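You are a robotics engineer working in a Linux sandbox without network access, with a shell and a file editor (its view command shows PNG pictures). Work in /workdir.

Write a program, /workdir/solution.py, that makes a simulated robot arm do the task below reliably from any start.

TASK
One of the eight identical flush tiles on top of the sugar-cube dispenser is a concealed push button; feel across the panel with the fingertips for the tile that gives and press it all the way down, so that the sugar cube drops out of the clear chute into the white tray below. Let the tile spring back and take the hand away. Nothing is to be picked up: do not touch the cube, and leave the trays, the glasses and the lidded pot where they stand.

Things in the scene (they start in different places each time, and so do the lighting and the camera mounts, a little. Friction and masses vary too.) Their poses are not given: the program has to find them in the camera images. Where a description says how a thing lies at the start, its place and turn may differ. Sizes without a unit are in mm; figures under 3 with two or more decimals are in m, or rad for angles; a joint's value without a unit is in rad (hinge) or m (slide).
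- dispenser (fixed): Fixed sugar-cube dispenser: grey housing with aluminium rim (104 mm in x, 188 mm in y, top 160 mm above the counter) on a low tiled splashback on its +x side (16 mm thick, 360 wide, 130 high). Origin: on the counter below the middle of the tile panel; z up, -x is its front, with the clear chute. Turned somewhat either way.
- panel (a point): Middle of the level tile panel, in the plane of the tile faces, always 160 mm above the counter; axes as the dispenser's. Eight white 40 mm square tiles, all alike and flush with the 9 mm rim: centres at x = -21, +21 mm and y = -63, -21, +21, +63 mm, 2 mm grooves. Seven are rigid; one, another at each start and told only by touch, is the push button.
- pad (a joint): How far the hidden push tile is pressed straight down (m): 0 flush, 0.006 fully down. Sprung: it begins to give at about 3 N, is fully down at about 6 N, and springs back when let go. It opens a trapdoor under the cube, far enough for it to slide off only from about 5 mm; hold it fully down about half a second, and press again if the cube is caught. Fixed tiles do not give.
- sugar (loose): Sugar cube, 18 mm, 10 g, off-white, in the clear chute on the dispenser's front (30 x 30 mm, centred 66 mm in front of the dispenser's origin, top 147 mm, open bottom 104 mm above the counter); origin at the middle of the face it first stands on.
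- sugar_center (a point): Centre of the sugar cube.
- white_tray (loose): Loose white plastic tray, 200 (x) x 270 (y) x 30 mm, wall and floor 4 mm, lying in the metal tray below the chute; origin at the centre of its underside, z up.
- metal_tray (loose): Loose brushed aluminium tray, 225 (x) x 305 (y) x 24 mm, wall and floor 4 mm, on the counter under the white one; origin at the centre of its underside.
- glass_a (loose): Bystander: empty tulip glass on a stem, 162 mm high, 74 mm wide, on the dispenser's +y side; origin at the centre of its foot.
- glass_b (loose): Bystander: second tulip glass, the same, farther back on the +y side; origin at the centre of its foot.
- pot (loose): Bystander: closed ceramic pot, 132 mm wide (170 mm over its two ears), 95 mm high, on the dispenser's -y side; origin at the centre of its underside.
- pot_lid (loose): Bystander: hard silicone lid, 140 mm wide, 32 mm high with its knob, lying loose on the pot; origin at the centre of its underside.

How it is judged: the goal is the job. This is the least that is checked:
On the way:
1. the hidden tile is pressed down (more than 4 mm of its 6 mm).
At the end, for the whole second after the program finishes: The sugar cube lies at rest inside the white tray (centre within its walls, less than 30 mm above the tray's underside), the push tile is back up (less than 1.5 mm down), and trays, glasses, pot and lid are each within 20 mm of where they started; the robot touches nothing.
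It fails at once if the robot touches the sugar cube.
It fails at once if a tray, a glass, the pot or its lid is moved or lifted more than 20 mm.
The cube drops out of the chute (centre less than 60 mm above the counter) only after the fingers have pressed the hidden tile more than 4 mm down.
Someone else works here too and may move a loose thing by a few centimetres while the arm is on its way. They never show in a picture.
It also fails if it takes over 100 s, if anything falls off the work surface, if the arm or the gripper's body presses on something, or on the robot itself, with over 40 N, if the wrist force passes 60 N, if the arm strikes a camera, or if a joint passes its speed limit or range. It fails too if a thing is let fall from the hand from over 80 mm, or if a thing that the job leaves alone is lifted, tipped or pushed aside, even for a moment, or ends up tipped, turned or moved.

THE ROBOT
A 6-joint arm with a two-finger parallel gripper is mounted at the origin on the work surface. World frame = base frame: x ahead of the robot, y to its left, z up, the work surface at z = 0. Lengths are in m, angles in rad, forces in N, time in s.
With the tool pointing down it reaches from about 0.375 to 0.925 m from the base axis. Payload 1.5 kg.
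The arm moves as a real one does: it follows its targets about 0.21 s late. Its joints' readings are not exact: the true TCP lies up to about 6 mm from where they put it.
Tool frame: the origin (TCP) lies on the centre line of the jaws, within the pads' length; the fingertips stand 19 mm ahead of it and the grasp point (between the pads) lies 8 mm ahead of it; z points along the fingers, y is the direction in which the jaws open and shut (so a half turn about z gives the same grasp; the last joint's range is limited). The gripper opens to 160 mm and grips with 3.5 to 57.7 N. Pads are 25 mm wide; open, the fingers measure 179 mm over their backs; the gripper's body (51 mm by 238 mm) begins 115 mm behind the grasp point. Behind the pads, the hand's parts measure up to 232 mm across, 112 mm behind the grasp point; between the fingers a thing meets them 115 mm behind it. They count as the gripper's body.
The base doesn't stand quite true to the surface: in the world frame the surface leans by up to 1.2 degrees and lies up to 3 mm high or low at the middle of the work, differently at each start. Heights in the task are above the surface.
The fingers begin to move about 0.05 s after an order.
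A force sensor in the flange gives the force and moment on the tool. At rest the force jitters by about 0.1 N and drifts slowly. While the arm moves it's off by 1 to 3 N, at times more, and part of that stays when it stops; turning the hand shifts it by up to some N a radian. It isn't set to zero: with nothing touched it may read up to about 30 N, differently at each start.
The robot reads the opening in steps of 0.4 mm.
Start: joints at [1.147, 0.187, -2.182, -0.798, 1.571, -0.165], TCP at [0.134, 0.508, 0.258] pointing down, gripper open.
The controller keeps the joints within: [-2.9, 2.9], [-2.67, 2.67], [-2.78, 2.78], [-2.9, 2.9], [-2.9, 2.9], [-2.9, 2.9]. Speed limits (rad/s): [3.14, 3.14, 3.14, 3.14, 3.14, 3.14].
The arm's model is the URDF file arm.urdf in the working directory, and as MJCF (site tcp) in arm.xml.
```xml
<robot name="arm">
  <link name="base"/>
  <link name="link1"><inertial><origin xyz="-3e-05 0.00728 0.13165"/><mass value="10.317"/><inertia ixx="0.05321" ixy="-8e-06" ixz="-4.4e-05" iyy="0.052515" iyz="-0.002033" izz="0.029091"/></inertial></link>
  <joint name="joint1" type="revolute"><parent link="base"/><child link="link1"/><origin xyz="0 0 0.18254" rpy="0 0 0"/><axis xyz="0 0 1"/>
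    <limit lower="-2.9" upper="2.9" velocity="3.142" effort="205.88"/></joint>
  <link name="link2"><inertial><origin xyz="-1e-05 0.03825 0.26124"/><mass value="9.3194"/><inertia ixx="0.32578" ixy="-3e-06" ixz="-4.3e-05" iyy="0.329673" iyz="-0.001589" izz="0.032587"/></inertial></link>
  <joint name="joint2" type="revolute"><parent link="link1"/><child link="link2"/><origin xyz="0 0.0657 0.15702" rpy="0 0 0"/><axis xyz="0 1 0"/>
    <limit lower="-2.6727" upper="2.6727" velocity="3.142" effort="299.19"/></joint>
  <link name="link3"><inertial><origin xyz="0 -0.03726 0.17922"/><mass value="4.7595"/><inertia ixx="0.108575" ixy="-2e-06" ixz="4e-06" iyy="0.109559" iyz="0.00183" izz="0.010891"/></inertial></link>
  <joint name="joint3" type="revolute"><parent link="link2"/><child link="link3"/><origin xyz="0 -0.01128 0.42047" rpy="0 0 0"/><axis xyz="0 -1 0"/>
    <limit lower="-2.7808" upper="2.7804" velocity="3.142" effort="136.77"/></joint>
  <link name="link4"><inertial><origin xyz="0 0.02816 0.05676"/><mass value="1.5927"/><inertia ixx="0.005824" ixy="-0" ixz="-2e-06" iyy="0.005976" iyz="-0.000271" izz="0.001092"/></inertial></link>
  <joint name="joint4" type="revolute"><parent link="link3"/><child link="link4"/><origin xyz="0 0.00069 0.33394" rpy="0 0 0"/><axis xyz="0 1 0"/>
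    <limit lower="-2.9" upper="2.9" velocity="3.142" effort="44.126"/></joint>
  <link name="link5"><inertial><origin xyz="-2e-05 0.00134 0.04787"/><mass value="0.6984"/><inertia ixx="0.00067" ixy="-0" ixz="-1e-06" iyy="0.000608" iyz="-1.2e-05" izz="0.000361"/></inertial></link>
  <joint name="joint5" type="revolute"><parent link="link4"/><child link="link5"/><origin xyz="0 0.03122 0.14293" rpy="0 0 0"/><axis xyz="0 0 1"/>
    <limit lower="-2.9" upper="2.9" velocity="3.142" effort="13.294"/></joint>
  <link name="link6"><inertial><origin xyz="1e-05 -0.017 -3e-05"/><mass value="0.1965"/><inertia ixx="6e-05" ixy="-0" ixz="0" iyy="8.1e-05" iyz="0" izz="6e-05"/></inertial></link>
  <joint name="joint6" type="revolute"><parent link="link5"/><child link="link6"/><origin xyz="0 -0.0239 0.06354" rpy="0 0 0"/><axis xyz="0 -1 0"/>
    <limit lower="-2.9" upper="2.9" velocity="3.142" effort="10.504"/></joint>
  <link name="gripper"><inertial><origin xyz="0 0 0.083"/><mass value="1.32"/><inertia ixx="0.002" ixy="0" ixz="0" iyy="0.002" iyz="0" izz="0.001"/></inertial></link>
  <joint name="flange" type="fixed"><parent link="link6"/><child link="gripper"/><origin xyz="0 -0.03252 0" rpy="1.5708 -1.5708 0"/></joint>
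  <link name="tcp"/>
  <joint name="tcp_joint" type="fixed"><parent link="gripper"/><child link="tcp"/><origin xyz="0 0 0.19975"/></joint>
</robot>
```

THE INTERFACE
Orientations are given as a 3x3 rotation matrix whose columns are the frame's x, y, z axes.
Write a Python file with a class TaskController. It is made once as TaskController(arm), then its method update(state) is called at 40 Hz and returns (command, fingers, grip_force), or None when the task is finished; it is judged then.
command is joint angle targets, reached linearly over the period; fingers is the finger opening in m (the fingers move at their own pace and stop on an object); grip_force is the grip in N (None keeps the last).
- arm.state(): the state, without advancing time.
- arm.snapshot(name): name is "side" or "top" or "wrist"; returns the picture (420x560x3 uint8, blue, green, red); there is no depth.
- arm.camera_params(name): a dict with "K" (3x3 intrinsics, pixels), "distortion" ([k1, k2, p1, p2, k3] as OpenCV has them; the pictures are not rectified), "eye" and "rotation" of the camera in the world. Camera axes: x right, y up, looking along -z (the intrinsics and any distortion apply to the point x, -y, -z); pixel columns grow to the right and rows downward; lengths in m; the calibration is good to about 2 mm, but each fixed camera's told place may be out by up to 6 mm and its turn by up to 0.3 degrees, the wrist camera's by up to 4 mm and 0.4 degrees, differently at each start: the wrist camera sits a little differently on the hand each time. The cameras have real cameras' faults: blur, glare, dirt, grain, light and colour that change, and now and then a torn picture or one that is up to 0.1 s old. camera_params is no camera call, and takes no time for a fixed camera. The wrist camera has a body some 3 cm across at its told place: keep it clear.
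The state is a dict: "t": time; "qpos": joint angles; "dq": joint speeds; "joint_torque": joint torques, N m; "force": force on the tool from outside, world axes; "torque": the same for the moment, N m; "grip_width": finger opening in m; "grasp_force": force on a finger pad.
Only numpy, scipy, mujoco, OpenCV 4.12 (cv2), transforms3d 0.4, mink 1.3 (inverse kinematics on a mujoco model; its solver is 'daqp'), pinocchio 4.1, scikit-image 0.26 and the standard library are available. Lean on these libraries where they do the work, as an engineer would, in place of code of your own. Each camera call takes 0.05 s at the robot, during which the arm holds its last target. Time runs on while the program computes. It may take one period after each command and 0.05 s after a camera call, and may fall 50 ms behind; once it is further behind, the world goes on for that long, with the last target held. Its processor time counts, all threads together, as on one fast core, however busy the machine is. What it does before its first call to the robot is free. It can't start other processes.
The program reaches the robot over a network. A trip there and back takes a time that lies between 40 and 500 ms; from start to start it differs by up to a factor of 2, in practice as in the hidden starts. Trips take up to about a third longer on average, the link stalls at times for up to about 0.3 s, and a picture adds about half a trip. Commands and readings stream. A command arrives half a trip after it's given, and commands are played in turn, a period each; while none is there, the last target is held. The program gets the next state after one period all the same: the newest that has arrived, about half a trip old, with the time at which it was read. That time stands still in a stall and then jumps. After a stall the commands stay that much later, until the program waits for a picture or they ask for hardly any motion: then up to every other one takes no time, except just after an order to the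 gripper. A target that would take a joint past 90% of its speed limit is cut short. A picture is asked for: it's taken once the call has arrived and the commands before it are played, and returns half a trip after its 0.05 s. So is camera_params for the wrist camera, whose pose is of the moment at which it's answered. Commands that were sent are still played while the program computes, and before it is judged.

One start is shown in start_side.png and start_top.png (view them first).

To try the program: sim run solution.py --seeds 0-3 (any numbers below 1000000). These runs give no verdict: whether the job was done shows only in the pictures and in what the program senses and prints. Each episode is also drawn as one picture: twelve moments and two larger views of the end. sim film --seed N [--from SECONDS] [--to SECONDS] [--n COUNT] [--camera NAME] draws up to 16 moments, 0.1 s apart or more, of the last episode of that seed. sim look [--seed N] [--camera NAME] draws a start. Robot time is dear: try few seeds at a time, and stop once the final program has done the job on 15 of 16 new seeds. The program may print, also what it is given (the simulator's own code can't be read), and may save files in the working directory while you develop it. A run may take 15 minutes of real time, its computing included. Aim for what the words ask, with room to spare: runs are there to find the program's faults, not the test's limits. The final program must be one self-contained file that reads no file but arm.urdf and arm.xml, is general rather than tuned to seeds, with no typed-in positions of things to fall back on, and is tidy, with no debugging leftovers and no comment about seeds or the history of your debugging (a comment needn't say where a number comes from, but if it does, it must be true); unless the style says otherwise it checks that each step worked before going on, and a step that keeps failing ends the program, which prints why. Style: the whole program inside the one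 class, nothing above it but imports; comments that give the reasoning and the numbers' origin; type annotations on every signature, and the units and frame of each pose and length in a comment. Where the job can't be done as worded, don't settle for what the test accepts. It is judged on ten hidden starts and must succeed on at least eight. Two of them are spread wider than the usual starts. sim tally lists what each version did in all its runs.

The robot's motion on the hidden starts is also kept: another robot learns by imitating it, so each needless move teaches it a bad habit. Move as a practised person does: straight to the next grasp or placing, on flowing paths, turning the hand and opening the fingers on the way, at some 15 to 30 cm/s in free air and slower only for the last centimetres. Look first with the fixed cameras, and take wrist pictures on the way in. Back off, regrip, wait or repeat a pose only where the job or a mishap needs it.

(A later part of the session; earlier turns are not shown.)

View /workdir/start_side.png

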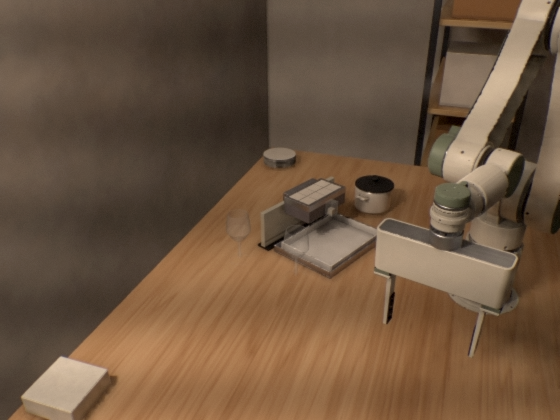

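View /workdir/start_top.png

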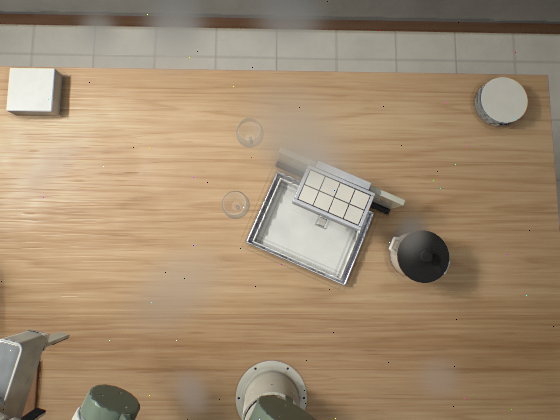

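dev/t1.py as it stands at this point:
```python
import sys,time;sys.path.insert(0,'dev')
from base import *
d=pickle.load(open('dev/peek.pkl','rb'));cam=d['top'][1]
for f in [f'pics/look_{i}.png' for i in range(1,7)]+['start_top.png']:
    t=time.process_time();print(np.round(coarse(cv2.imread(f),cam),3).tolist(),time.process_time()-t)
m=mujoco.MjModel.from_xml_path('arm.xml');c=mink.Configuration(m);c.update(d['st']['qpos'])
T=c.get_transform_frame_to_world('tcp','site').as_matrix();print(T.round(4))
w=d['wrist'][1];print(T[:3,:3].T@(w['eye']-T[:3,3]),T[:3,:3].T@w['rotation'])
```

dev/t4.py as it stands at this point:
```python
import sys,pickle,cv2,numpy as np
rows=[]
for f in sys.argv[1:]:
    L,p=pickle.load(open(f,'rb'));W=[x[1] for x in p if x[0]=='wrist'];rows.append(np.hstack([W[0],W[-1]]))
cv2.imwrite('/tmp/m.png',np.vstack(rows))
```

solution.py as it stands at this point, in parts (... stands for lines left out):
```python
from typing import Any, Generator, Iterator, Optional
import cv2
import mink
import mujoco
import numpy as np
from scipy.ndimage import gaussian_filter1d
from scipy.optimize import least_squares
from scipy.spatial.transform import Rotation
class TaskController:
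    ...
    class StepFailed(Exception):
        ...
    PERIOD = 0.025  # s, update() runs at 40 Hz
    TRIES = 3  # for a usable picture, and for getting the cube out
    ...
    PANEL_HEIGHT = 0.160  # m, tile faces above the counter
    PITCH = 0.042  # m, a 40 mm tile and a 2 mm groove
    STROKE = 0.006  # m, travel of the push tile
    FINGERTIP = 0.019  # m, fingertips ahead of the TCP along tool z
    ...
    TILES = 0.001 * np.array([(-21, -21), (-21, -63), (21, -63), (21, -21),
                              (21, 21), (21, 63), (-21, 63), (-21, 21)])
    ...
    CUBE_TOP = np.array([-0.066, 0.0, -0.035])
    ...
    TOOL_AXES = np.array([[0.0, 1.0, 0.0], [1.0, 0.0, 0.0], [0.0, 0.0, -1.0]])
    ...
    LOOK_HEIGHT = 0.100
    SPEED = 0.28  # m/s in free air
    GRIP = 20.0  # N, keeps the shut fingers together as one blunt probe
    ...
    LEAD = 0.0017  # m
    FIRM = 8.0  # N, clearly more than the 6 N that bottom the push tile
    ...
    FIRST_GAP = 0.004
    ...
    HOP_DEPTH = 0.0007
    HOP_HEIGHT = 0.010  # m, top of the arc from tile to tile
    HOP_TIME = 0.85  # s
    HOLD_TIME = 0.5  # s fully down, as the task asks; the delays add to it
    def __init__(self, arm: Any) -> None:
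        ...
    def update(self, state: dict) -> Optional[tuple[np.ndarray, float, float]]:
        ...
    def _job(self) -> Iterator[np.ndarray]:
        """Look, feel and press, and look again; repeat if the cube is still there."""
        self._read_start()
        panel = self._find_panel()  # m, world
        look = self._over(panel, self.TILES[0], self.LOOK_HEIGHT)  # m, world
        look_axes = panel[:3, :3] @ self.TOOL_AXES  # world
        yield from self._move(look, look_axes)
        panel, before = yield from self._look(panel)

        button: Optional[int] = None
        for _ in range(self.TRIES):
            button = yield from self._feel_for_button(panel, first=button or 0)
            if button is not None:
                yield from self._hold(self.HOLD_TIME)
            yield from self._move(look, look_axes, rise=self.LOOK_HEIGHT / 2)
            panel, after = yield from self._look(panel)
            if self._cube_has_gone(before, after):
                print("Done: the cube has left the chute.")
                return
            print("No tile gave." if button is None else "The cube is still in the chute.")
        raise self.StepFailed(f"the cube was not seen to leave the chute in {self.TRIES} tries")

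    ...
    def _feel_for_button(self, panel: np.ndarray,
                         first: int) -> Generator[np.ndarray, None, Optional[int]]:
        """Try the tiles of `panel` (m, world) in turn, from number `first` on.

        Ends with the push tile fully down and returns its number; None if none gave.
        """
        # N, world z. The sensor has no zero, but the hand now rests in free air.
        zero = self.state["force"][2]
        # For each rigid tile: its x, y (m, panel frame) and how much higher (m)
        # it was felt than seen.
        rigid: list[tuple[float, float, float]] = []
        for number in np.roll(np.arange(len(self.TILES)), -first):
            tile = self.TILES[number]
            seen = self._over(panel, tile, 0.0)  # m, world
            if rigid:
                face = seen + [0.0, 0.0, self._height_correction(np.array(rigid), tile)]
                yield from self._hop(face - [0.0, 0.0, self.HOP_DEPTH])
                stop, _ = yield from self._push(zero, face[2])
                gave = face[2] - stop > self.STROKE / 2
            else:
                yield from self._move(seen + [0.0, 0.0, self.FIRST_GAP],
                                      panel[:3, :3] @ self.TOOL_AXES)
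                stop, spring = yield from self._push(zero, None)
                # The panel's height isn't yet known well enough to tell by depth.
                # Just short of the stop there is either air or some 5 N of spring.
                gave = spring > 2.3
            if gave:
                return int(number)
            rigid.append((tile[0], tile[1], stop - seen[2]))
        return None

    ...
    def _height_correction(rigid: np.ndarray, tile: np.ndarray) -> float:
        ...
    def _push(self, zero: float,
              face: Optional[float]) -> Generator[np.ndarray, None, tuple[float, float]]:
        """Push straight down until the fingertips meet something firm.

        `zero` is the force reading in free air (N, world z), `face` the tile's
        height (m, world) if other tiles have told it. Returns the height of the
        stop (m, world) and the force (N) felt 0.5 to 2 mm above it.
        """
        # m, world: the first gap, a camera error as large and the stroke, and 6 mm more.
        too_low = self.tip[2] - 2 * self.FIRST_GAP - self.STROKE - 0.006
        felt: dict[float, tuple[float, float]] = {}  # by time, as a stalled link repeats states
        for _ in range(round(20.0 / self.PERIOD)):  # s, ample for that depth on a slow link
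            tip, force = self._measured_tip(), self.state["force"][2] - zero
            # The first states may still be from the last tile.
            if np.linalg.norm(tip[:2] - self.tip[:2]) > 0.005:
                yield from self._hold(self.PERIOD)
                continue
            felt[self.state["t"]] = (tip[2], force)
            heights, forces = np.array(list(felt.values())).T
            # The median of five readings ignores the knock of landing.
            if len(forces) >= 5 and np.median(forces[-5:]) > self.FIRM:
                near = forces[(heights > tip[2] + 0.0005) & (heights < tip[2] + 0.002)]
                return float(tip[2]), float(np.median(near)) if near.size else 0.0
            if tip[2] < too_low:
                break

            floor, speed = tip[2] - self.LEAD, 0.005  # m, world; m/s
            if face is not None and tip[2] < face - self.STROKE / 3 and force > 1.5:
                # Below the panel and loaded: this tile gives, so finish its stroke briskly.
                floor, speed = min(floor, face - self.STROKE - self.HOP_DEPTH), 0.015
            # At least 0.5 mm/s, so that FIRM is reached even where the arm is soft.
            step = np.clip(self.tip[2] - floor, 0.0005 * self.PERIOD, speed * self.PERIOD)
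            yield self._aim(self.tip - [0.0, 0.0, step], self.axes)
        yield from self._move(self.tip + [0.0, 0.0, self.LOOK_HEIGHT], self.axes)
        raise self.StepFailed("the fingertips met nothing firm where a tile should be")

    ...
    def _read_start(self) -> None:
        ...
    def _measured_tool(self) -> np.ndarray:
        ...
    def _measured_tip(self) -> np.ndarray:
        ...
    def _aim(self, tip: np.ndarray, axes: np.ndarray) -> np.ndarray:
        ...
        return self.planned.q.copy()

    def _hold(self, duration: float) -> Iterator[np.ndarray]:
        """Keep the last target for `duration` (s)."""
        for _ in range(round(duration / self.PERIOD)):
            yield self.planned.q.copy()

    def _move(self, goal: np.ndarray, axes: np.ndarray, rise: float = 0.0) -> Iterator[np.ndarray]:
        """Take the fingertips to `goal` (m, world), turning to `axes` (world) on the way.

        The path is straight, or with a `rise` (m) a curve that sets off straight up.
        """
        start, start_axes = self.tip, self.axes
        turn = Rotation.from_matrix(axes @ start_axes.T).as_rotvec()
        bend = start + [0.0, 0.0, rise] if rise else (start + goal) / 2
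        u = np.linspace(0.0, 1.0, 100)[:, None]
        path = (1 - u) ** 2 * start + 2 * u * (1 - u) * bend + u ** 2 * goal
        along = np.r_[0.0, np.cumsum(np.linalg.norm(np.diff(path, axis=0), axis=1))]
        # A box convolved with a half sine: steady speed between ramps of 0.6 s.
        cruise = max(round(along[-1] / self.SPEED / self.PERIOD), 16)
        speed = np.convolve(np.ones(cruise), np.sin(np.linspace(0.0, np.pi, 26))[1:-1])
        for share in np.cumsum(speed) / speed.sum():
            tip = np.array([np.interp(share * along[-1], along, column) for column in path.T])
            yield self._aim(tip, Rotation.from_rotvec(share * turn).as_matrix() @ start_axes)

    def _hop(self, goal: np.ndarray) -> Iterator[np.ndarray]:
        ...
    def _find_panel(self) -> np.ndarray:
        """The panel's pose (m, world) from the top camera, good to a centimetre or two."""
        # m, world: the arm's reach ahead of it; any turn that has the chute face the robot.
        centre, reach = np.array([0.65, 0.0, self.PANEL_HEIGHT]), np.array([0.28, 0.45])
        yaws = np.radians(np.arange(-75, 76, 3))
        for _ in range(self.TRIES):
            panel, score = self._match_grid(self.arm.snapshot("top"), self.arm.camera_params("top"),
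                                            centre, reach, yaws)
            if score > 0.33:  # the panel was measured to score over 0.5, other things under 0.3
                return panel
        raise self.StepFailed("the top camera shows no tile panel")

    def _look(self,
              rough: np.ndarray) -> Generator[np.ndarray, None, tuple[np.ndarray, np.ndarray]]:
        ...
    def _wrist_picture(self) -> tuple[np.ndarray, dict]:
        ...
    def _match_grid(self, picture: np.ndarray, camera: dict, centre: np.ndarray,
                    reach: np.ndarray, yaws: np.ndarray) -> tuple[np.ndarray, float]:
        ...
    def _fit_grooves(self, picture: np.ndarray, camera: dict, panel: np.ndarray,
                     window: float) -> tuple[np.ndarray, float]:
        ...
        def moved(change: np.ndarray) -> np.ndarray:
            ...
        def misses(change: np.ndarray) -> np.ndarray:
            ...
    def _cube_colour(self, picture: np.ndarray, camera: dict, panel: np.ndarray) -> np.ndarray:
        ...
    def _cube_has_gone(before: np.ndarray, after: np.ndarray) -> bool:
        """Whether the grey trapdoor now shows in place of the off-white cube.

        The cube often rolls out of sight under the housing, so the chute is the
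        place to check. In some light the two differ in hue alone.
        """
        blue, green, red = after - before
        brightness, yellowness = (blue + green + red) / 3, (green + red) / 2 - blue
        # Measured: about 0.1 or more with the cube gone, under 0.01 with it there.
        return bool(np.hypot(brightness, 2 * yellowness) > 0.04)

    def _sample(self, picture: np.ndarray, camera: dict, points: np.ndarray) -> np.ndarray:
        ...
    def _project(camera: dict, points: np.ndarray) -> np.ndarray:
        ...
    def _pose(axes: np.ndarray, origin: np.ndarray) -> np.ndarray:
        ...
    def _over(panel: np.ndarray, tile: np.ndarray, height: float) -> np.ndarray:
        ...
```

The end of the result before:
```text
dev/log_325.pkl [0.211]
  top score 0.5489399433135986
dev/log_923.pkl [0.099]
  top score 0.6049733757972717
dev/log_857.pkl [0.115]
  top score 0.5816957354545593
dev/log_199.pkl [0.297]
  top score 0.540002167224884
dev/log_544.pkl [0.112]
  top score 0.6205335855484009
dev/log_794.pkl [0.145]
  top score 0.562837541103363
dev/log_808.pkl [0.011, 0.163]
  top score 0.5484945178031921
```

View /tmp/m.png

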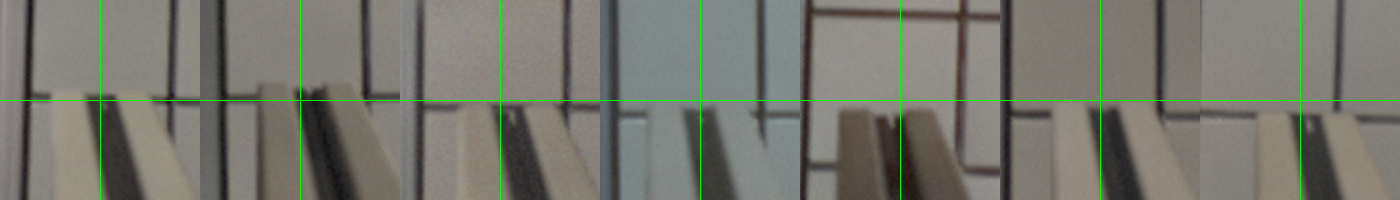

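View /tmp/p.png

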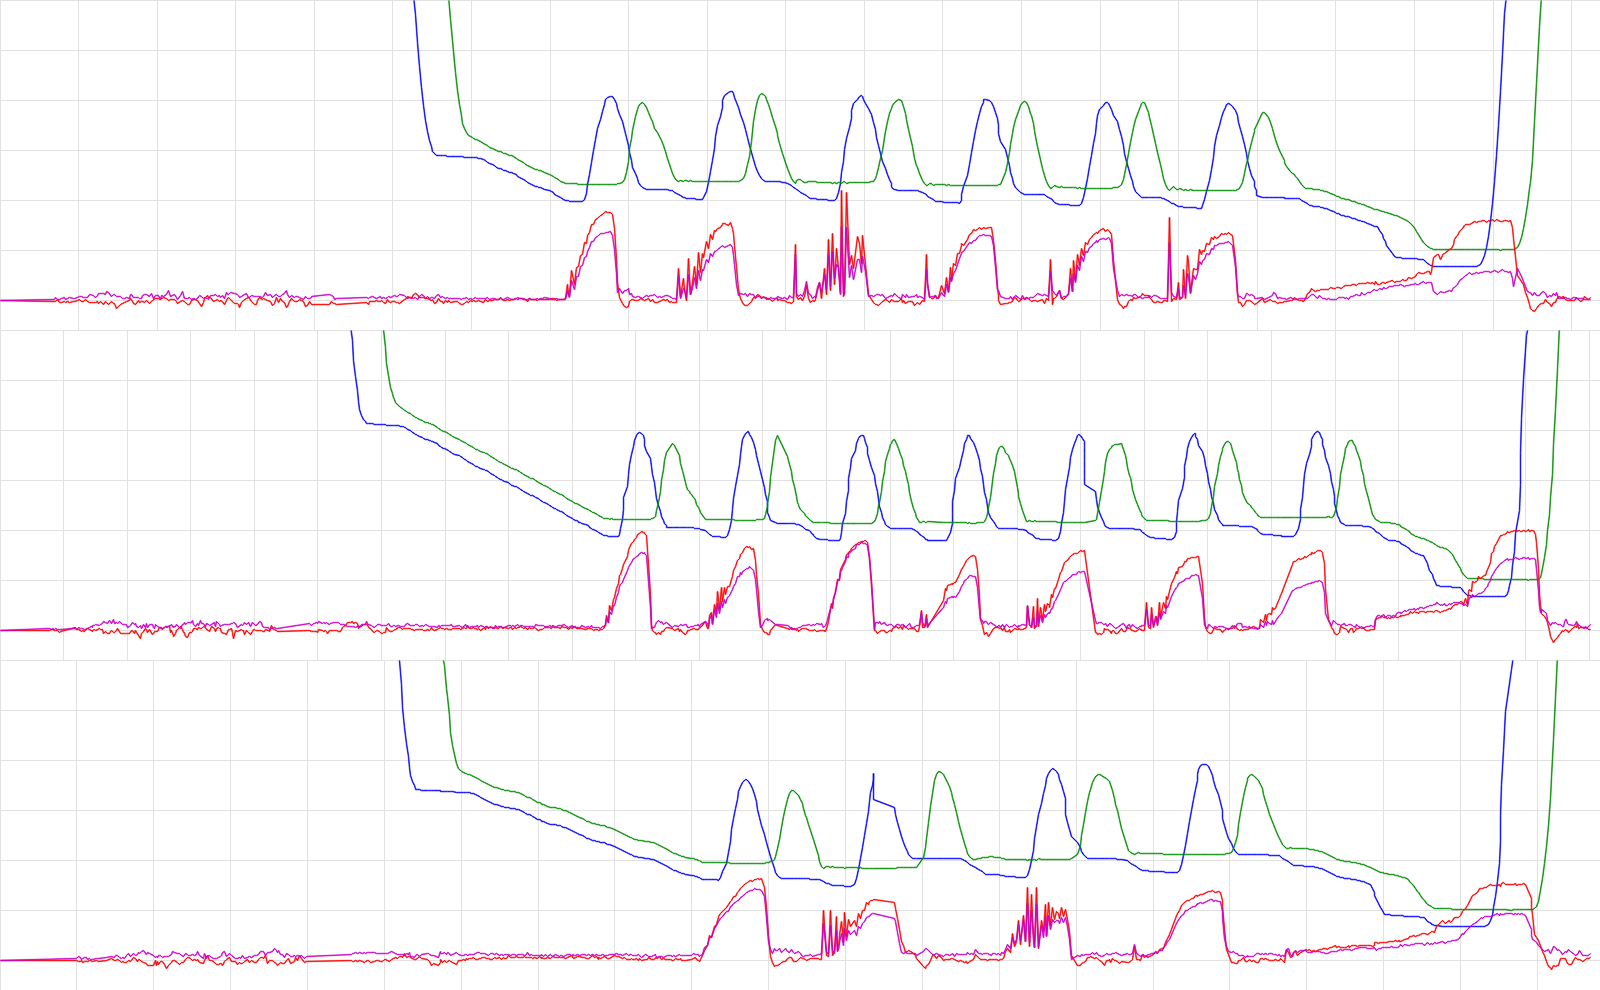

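```bash
cd /workdir; python3 - <<'E'
s=open('solution.py').read()
s=s.replace("""        yield from self._move(look, look_axes)
""","""        yield from self._move(look, look_axes, self._bend_round_base(look))
""")
s=s.replace("""            yield from self._move(look, look_axes, rise=self.LOOK_HEIGHT / 2)
""","""            # Setting off straight up lets the tile spring back without a drag.
            yield from self._move(look, look_axes, self.tip + [0.0, 0.0, self.LOOK_HEIGHT / 2])
""")
s=s.replace("if self._cube_has_gone(before, after):","if button is not None and self._cube_has_gone(before, after):")
s=s.replace('''    def _move(self, goal: np.ndarray, axes: np.ndarray, rise: float = 0.0) -> Iterator[np.ndarray]:
        """Take the fingertips to `goal` (m, world), turning to `axes` (world) on the way.

        The path is straight, or with a `rise` (m) a curve that sets off straight up.
''','''    def _bend_round_base(self, goal: np.ndarray) -> np.ndarray:
        """A bend (m, world) that keeps the path to `goal` (m, world) well within reach."""
        clear = 0.44  # m from the base axis, halfway along; the reach begins at 0.375
        bend = (self.tip + goal) / 2
        radius = np.linalg.norm(bend[:2])
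        bend[:2] *= max(radius, 2 * clear - radius) / radius  # a path bows half as far as its bend
        return bend

    def _move(self, goal: np.ndarray, axes: np.ndarray,
              bend: Optional[np.ndarray] = None) -> Iterator[np.ndarray]:
        """Take the fingertips to `goal` (m, world), turning to `axes` (world) on the way.

        The path is straight, or a Bezier curve with the control point `bend` (m, world).
''')
s=s.replace("""        bend = start + [0.0, 0.0, rise] if rise else (start + goal) / 2
""","""        if bend is None:
            bend = (start + goal) / 2
""")
s=s.replace("under 0.01 with it there","about 0.01 with it there")
s=s.replace("""        # m, world: the first gap, a camera error as large and the stroke, and 6 mm more.
        too_low = self.tip[2] - 2 * self.FIRST_GAP - self.STROKE - 0.006
""","""        # m, world: past the first gap and the stroke, and 12 mm for the camera's error.
        too_low = self.tip[2] - self.FIRST_GAP - self.STROKE - 0.012
""")
s=s.replace("""                gave = spring > 2.3
""","""                gave = spring > 2.5
""")
s=s.replace("""        return gaussian""","""        return gaussian""")
s=s.replace("""            panel, score = self._match_grid(self.arm.snapshot("top"), self.arm.camera_params("top"),
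                                            centre, reach, yaws)
""","""            picture, camera = self.arm.snapshot("top"), self.arm.camera_params("top")
            panel, score = self._match_grid(picture, camera, centre, reach, yaws)
""")
open('solution.py','w').write(s)
E
cat > dev/t9.py <<'E'
import sys,pickle,glob,itertools;sys.path.insert(0,'.')
from solution import *
d=pickle.load(open('dev/peek.pkl','rb'))
class A:
    def state(s):return d['st']
    def camera_params(s,n):return d[n][1]
for x,y,dy in itertools.product((.48,.78),(-.35,.35),(-.65,.65)):
    c=TaskController(A());c._read_start();P=c._pose(Rotation.from_euler('z',np.arctan2(y,x)+dy).as_matrix(),[x,y,.16])
    look=c._over(P,c.TILES[0],.1);Q=[];r=[]
    for q in c._move(look,P[:3,:3]@c.TOOL_AXES,c._bend_round_base(look)):Q.append(q);r.append(np.hypot(*c.tip[:2]))
    for t in c.TILES:Q+=list(c._move(c._over(P,t,0),c.axes))
    Q=np.array(Q);print(x,y,dy,'rmin %.3f'%min(r),abs(Q).max(0).round(2),'v',(abs(np.diff(Q,axis=0)).max()*40).round(2))
for f in open('/tmp/looks.txt').read().split()[1::2]:
    P,s=c._match_grid(cv2.imread(f),d['top'][1],np.array([.65,0,.16]),np.array([.28,.45]),np.radians(np.arange(-75,76,3)))
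    print(f[-12:],round(s,2),P[:2,3].round(2),round(np.degrees(np.arctan2(P[1,0],P[0,0]))))
E
for s in $(seq 20 49); do sim look --seed $s --camera top; done > /tmp/looks.txt; python3 dev/t9.py
```

```text
0.48 -0.35 -0.65 rmin 0.436 [1.15 0.57 2.39 1.06 1.57 1.18] v 0.7
0.48 -0.35 0.65 rmin 0.431 [1.15 0.57 2.41 1.06 1.57 2.46] v 0.73
0.48 0.35 -0.65 rmin 0.505 [1.15 0.57 2.23 1.06 1.57 1.18] v 0.73
0.48 0.35 0.65 rmin 0.508 [1.15 0.57 2.23 1.06 1.57 2.46] v 1.6
0.78 -0.35 -0.65 rmin 0.403 [1.15 1.12 2.47 0.81 1.57 1.1 ] v 0.95
0.78 -0.35 0.65 rmin 0.400 [1.15 1.12 2.48 0.82 1.57 2.39] v 1.03
0.78 0.35 -0.65 rmin 0.519 [1.15 1.12 2.19 0.79 1.57 1.1 ] v 0.85
0.78 0.35 0.65 rmin 0.519 [1.15 1.12 2.19 0.79 1.57 2.39] v 1.06
/look_10.png 0.6 [0.54 0.14] 9
/look_11.png 0.53 [0.51 0.12] 9
/look_12.png 0.51 [ 0.59 -0.  ] 27
/look_13.png 0.6 [0.56 0.1 ] -9
/look_14.png 0.56 [ 0.57 -0.17] -27
/look_15.png 0.59 [ 0.59 -0.01] 6
/look_16.png 0.55 [ 0.66 -0.15] -6
/look_17.png 0.59 [ 0.64 -0.01] -15
/look_18.png 0.6 [0.64 0.11] -24
/look_19.png 0.57 [ 0.54 -0.01] -3
/look_20.png 0.57 [0.52 0.08] 9
/look_21.png 0.53 [ 0.68 -0.11] -12
/look_22.png 0.64 [0.52 0.03] 0
/look_23.png 0.51 [ 0.6  -0.11] -18
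/look_24.png 0.55 [0.64 0.12] 12
/look_25.png 0.56 [ 0.51 -0.04] 3
/look_26.png 0.57 [0.63 0.11] 9
/look_27.png 0.57 [0.53 0.11] 21
/look_28.png 0.6 [ 0.55 -0.11] -9
/look_29.png 0.63 [0.67 0.03] 12
/look_30.png 0.54 [0.67 0.15] -21
/look_31.png 0.6 [0.62 0.09] -6
/look_32.png 0.56 [ 0.56 -0.12] -18
/look_33.png 0.5 [ 0.62 -0.06] 30
/look_34.png 0.55 [ 0.57 -0.14] -9
/look_35.png 0.61 [ 0.51 -0.02] 9
/look_36.png 0.58 [ 0.68 -0.15] 3
/look_37.png 0.55 [0.62 0.08] -24
/look_38.png 0.58 [0.61 0.14] 15
/look_39.png 0.55 [0.56 0.13] 6
```

```bash
cd /workdir; sed -i 's/the panel was measured to score over 0.5, other things under 0.3/measured: the panel scores 0.5 or more, other things under 0.3/' solution.py; awk 'length>100' solution.py; sim run solution.py --seeds 100-107 | tee /tmp/r1.txt
```

```text
seed 100: ran (19.08 s, 0.2 s of it while the program computed)
  peaks (forces smoothed over 0.04 s; joint_speed as a share of its limit): {'wrist_N': 23.62, 'joint_speed': 0.23}
  printed:
    Done: the cube has left the chute.
seed 101: ran (21.45 s, 0.17 s of it while the program computed)
  peaks (forces smoothed over 0.04 s; joint_speed as a share of its limit): {'wrist_N': 20.46, 'joint_speed': 0.28}
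  printed:
    Done: the cube has left the chute.
seed 102: ran (22.1 s, 0.17 s of it while the program computed)
  peaks (forces smoothed over 0.04 s; joint_speed as a share of its limit): {'wrist_N': 22.72, 'joint_speed': 0.24}
  printed:
    Done: the cube has left the chute.
seed 103: ran (18.82 s, 0.17 s of it while the program computed)
  peaks (forces smoothed over 0.04 s; joint_speed as a share of its limit): {'wrist_N': 27.25, 'joint_speed': 0.22}
  printed:
    Done: the cube has left the chute.
seed 104: ran (21.41 s, 0.16 s of it while the program computed)
  peaks (forces smoothed over 0.04 s; joint_speed as a share of its limit): {'wrist_N': 28.09, 'joint_speed': 0.22}
  printed:
    Done: the cube has left the chute.
seed 105: ran (24.86 s, 0.16 s of it while the program computed)
  peaks (forces smoothed over 0.04 s; joint_speed as a share of its limit): {'wrist_N': 26.77, 'joint_speed': 0.27}
  printed:
    Done: the cube has left the chute.
seed 106: ran (15.35 s, 0.19 s of it while the program computed)
  peaks (forces smoothed over 0.04 s; joint_speed as a share of its limit): {'wrist_N': 25.68, 'joint_speed': 0.23}
  printed:
    Done: the cube has left the chute.
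seed 107: ran (16.15 s, 0.18 s of it while the program computed)
  peaks (forces smoothed over 0.04 s; joint_speed as a share of its limit): {'wrist_N': 20.77, 'joint_speed': 0.29}
  printed:
    Done: the cube has left the chute.
seed 100 drawn, picture: /workdir/pics/film_19_100.png
seed 101 drawn, picture: /workdir/pics/film_19_101.png
seed 102 drawn, picture: /workdir/pics/film_19_102.png
seed 103 drawn, picture: /workdir/pics/film_19_103.png
seed 104 drawn, picture: /workdir/pics/film_19_104.png
seed 105 drawn, picture: /workdir/pics/film_19_105.png
seed 106 drawn, picture: /workdir/pics/film_19_106.png
seed 107 drawn, picture: /workdir/pics/film_19_107.png
8 run
```

```bash
cd /workdir; cat > dev/ends.py <<'E'
import sys,re,subprocess,cv2,numpy as np
t=open(sys.argv[1]).read();G=[]
for s,T in re.findall(r'seed (\d+): \w+ \(([\d.]+) s',t):
    def film(cam,a):
        o=subprocess.run(f'sim film --seed {s} --from {a} --to {a+.1} --n 1 --camera {cam}',shell=True,capture_output=True,text=True)
        return cv2.imread(o.stdout.split()[-1])
    a=film('side',float(T)-.3);h,w=a.shape[:2];print(s,a.shape)
    if w>1.5*h:a=a[:,:h*4//3];w=a.shape[1]
    a=cv2.resize(a[int(h*.33):int(h*.75),int(w*.36):int(w*.78)],(440,330),interpolation=cv2.INTER_CUBIC)
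    b=cv2.resize(cv2.imread(re.search(rf'seed {s} drawn, picture: (\S+)',t)[1])[675:,:600],(440,330))
    cv2.putText(a,s,(5,20),0,.7,(0,255,255),2);G.append(np.hstack([a,b]))
cv2.imwrite('/tmp/m.png',np.vstack([np.hstack(G[i:i+2]) for i in range(0,len(G),2)]))
E
python3 dev/ends.py /tmp/r1.txt
```

View /tmp/m.png

```text
100 (450, 1200, 3)
101 (450, 1200, 3)
102 (450, 1200, 3)
103 (450, 1200, 3)
104 (450, 1200, 3)
105 (450, 1200, 3)
106 (450, 1200, 3)
107 (450, 1200, 3)
```

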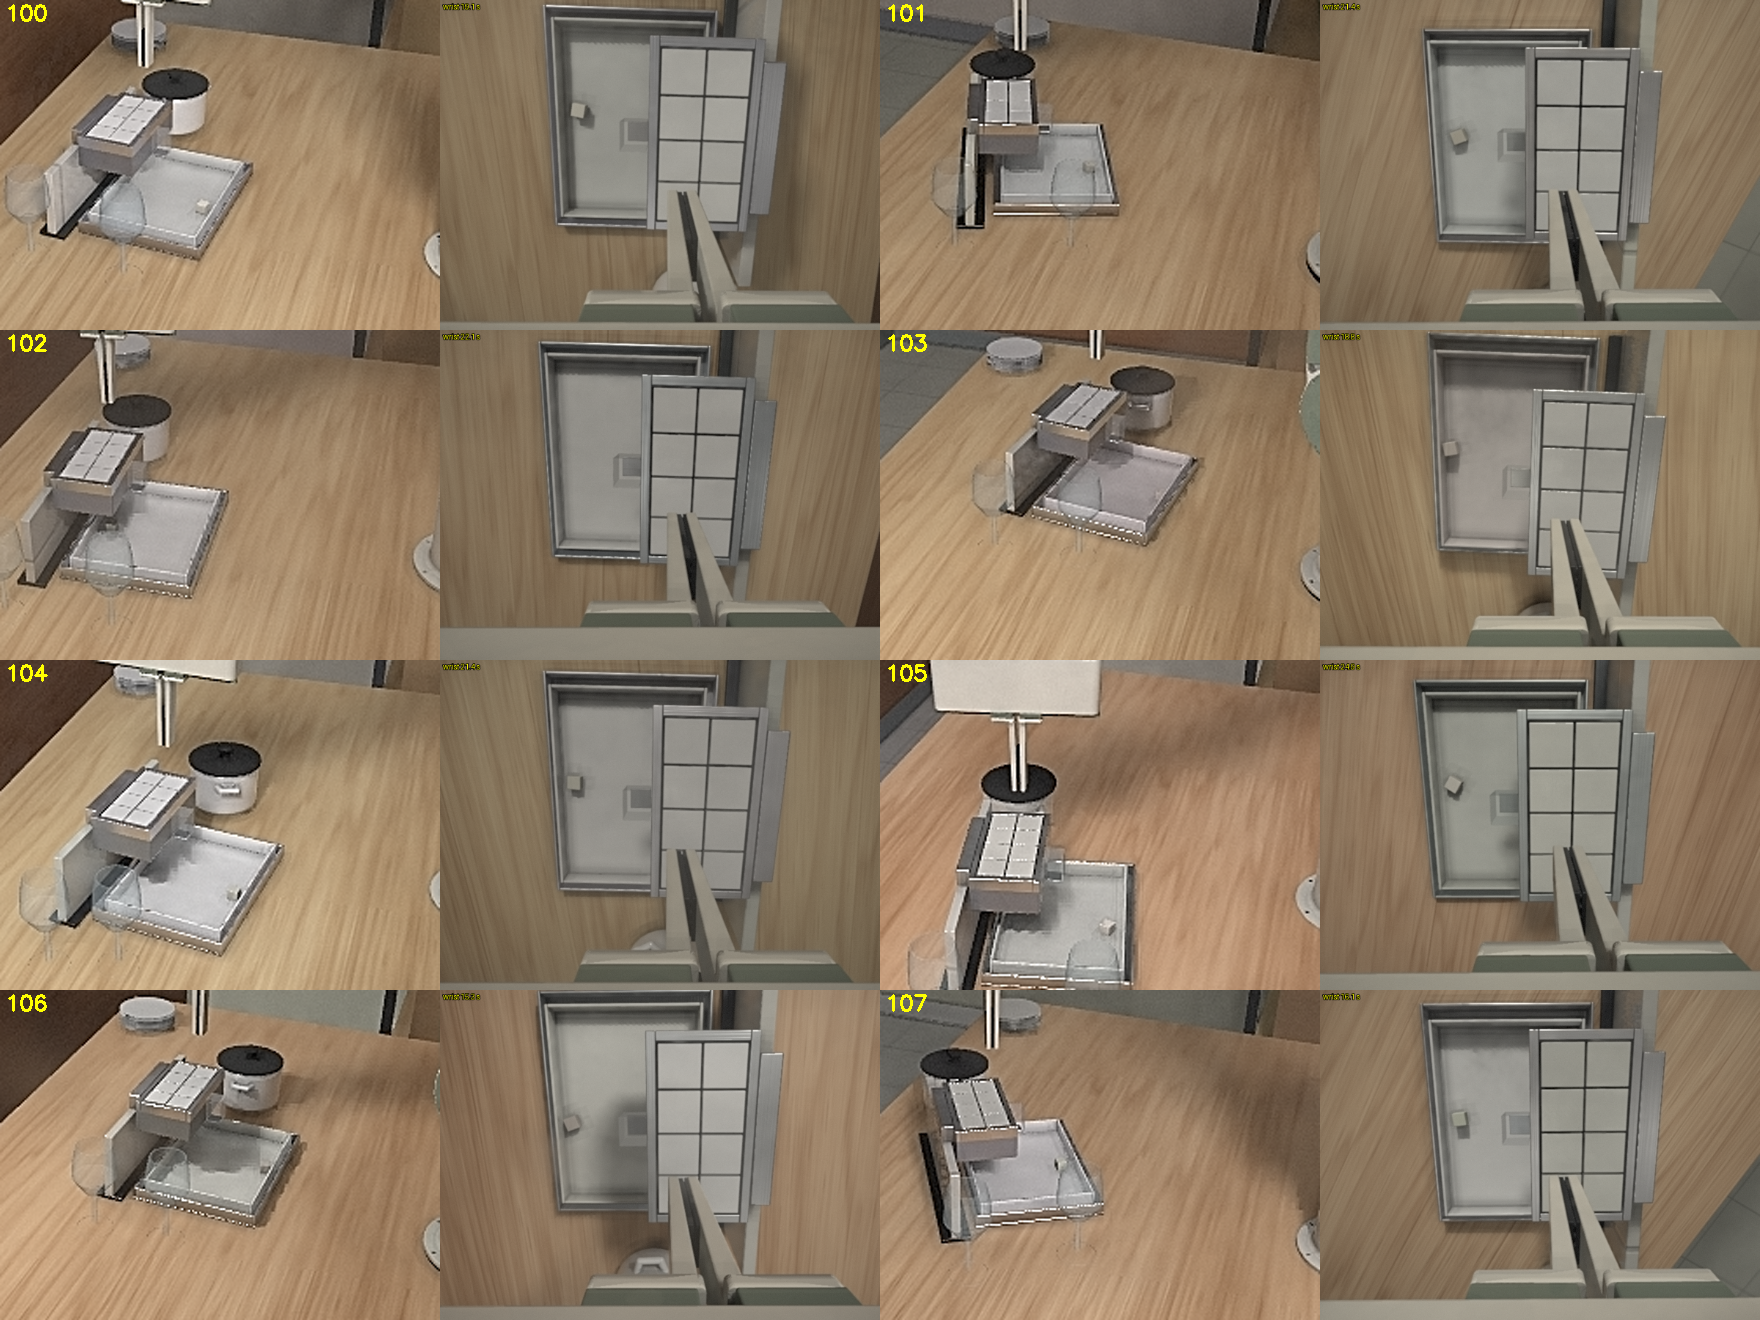

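```bash
cd /workdir; python3 - <<'E'
import subprocess,cv2,numpy as np
G=[]
for t in (10,17.6,18.2,18.8,19.5,21.8):
    o=subprocess.run(f'sim film --seed 102 --from {t} --to {t+.1} --n 1 --camera side',shell=True,capture_output=True,text=True)
    a=cv2.imread(o.stdout.split()[-1])[195:315,215:365];G.append(cv2.resize(a,None,fx=3.6,fy=3.6,interpolation=cv2.INTER_CUBIC))
cv2.imwrite('/tmp/z.png',np.vstack([np.hstack(G[:3]),np.hstack(G[3:])]))
E
sim run solution.py --seeds 108-115 | tee /tmp/r2.txt | grep -v drawn; python3 dev/ends.py /tmp/r2.txt >/dev/null
```

View /tmp/z.png

View /tmp/m.png

```text
seed 108: ran (17.18 s, 0.17 s of it while the program computed)
  peaks (forces smoothed over 0.04 s; joint_speed as a share of its limit): {'wrist_N': 26.86, 'joint_speed': 0.2}
  printed:
    Done: the cube has left the chute.
seed 109: ran (24.85 s, 0.16 s of it while the program computed)
  peaks (forces smoothed over 0.04 s; joint_speed as a share of its limit): {'wrist_N': 32.12, 'joint_speed': 0.29}
  printed:
    Done: the cube has left the chute.
seed 110: ran (20.3 s, 0.16 s of it while the program computed)
  peaks (forces smoothed over 0.04 s; joint_speed as a share of its limit): {'wrist_N': 44.45, 'joint_speed': 0.25}
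  printed:
    Done: the cube has left the chute.
seed 111: ran (23.1 s, 0.17 s of it while the program computed)
  peaks (forces smoothed over 0.04 s; joint_speed as a share of its limit): {'wrist_N': 24.4, 'joint_speed': 0.28}
  printed:
    Done: the cube has left the chute.
seed 112: ran (18.52 s, 0.17 s of it while the program computed)
  peaks (forces smoothed over 0.04 s; joint_speed as a share of its limit): {'wrist_N': 32.25, 'joint_speed': 0.26}
  printed:
    Done: the cube has left the chute.
seed 113: ran (26.42 s, 0.17 s of it while the program computed)
  peaks (forces smoothed over 0.04 s; joint_speed as a share of its limit): {'wrist_N': 24.23, 'joint_speed': 0.2}
  printed:
    Done: the cube has left the chute.
seed 114: ran (35.9 s, 0.16 s of it while the program computed)
  peaks (forces smoothed over 0.04 s; joint_speed as a share of its limit): {'wrist_N': 21.86, 'joint_speed': 0.23}
  printed:
    The cube is still in the chute.
    The cube is still in the chute.
    The cube is still in the chute.
    Giving up: the cube was not seen to leave the chute in 3 tries.
seed 115: ran (20.93 s, 0.17 s of it while the program computed)
  peaks (forces smoothed over 0.04 s; joint_speed as a share of its limit): {'wrist_N': 24.47, 'joint_speed': 0.21}
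  printed:
    Done: the cube has left the chute.
8 run
```

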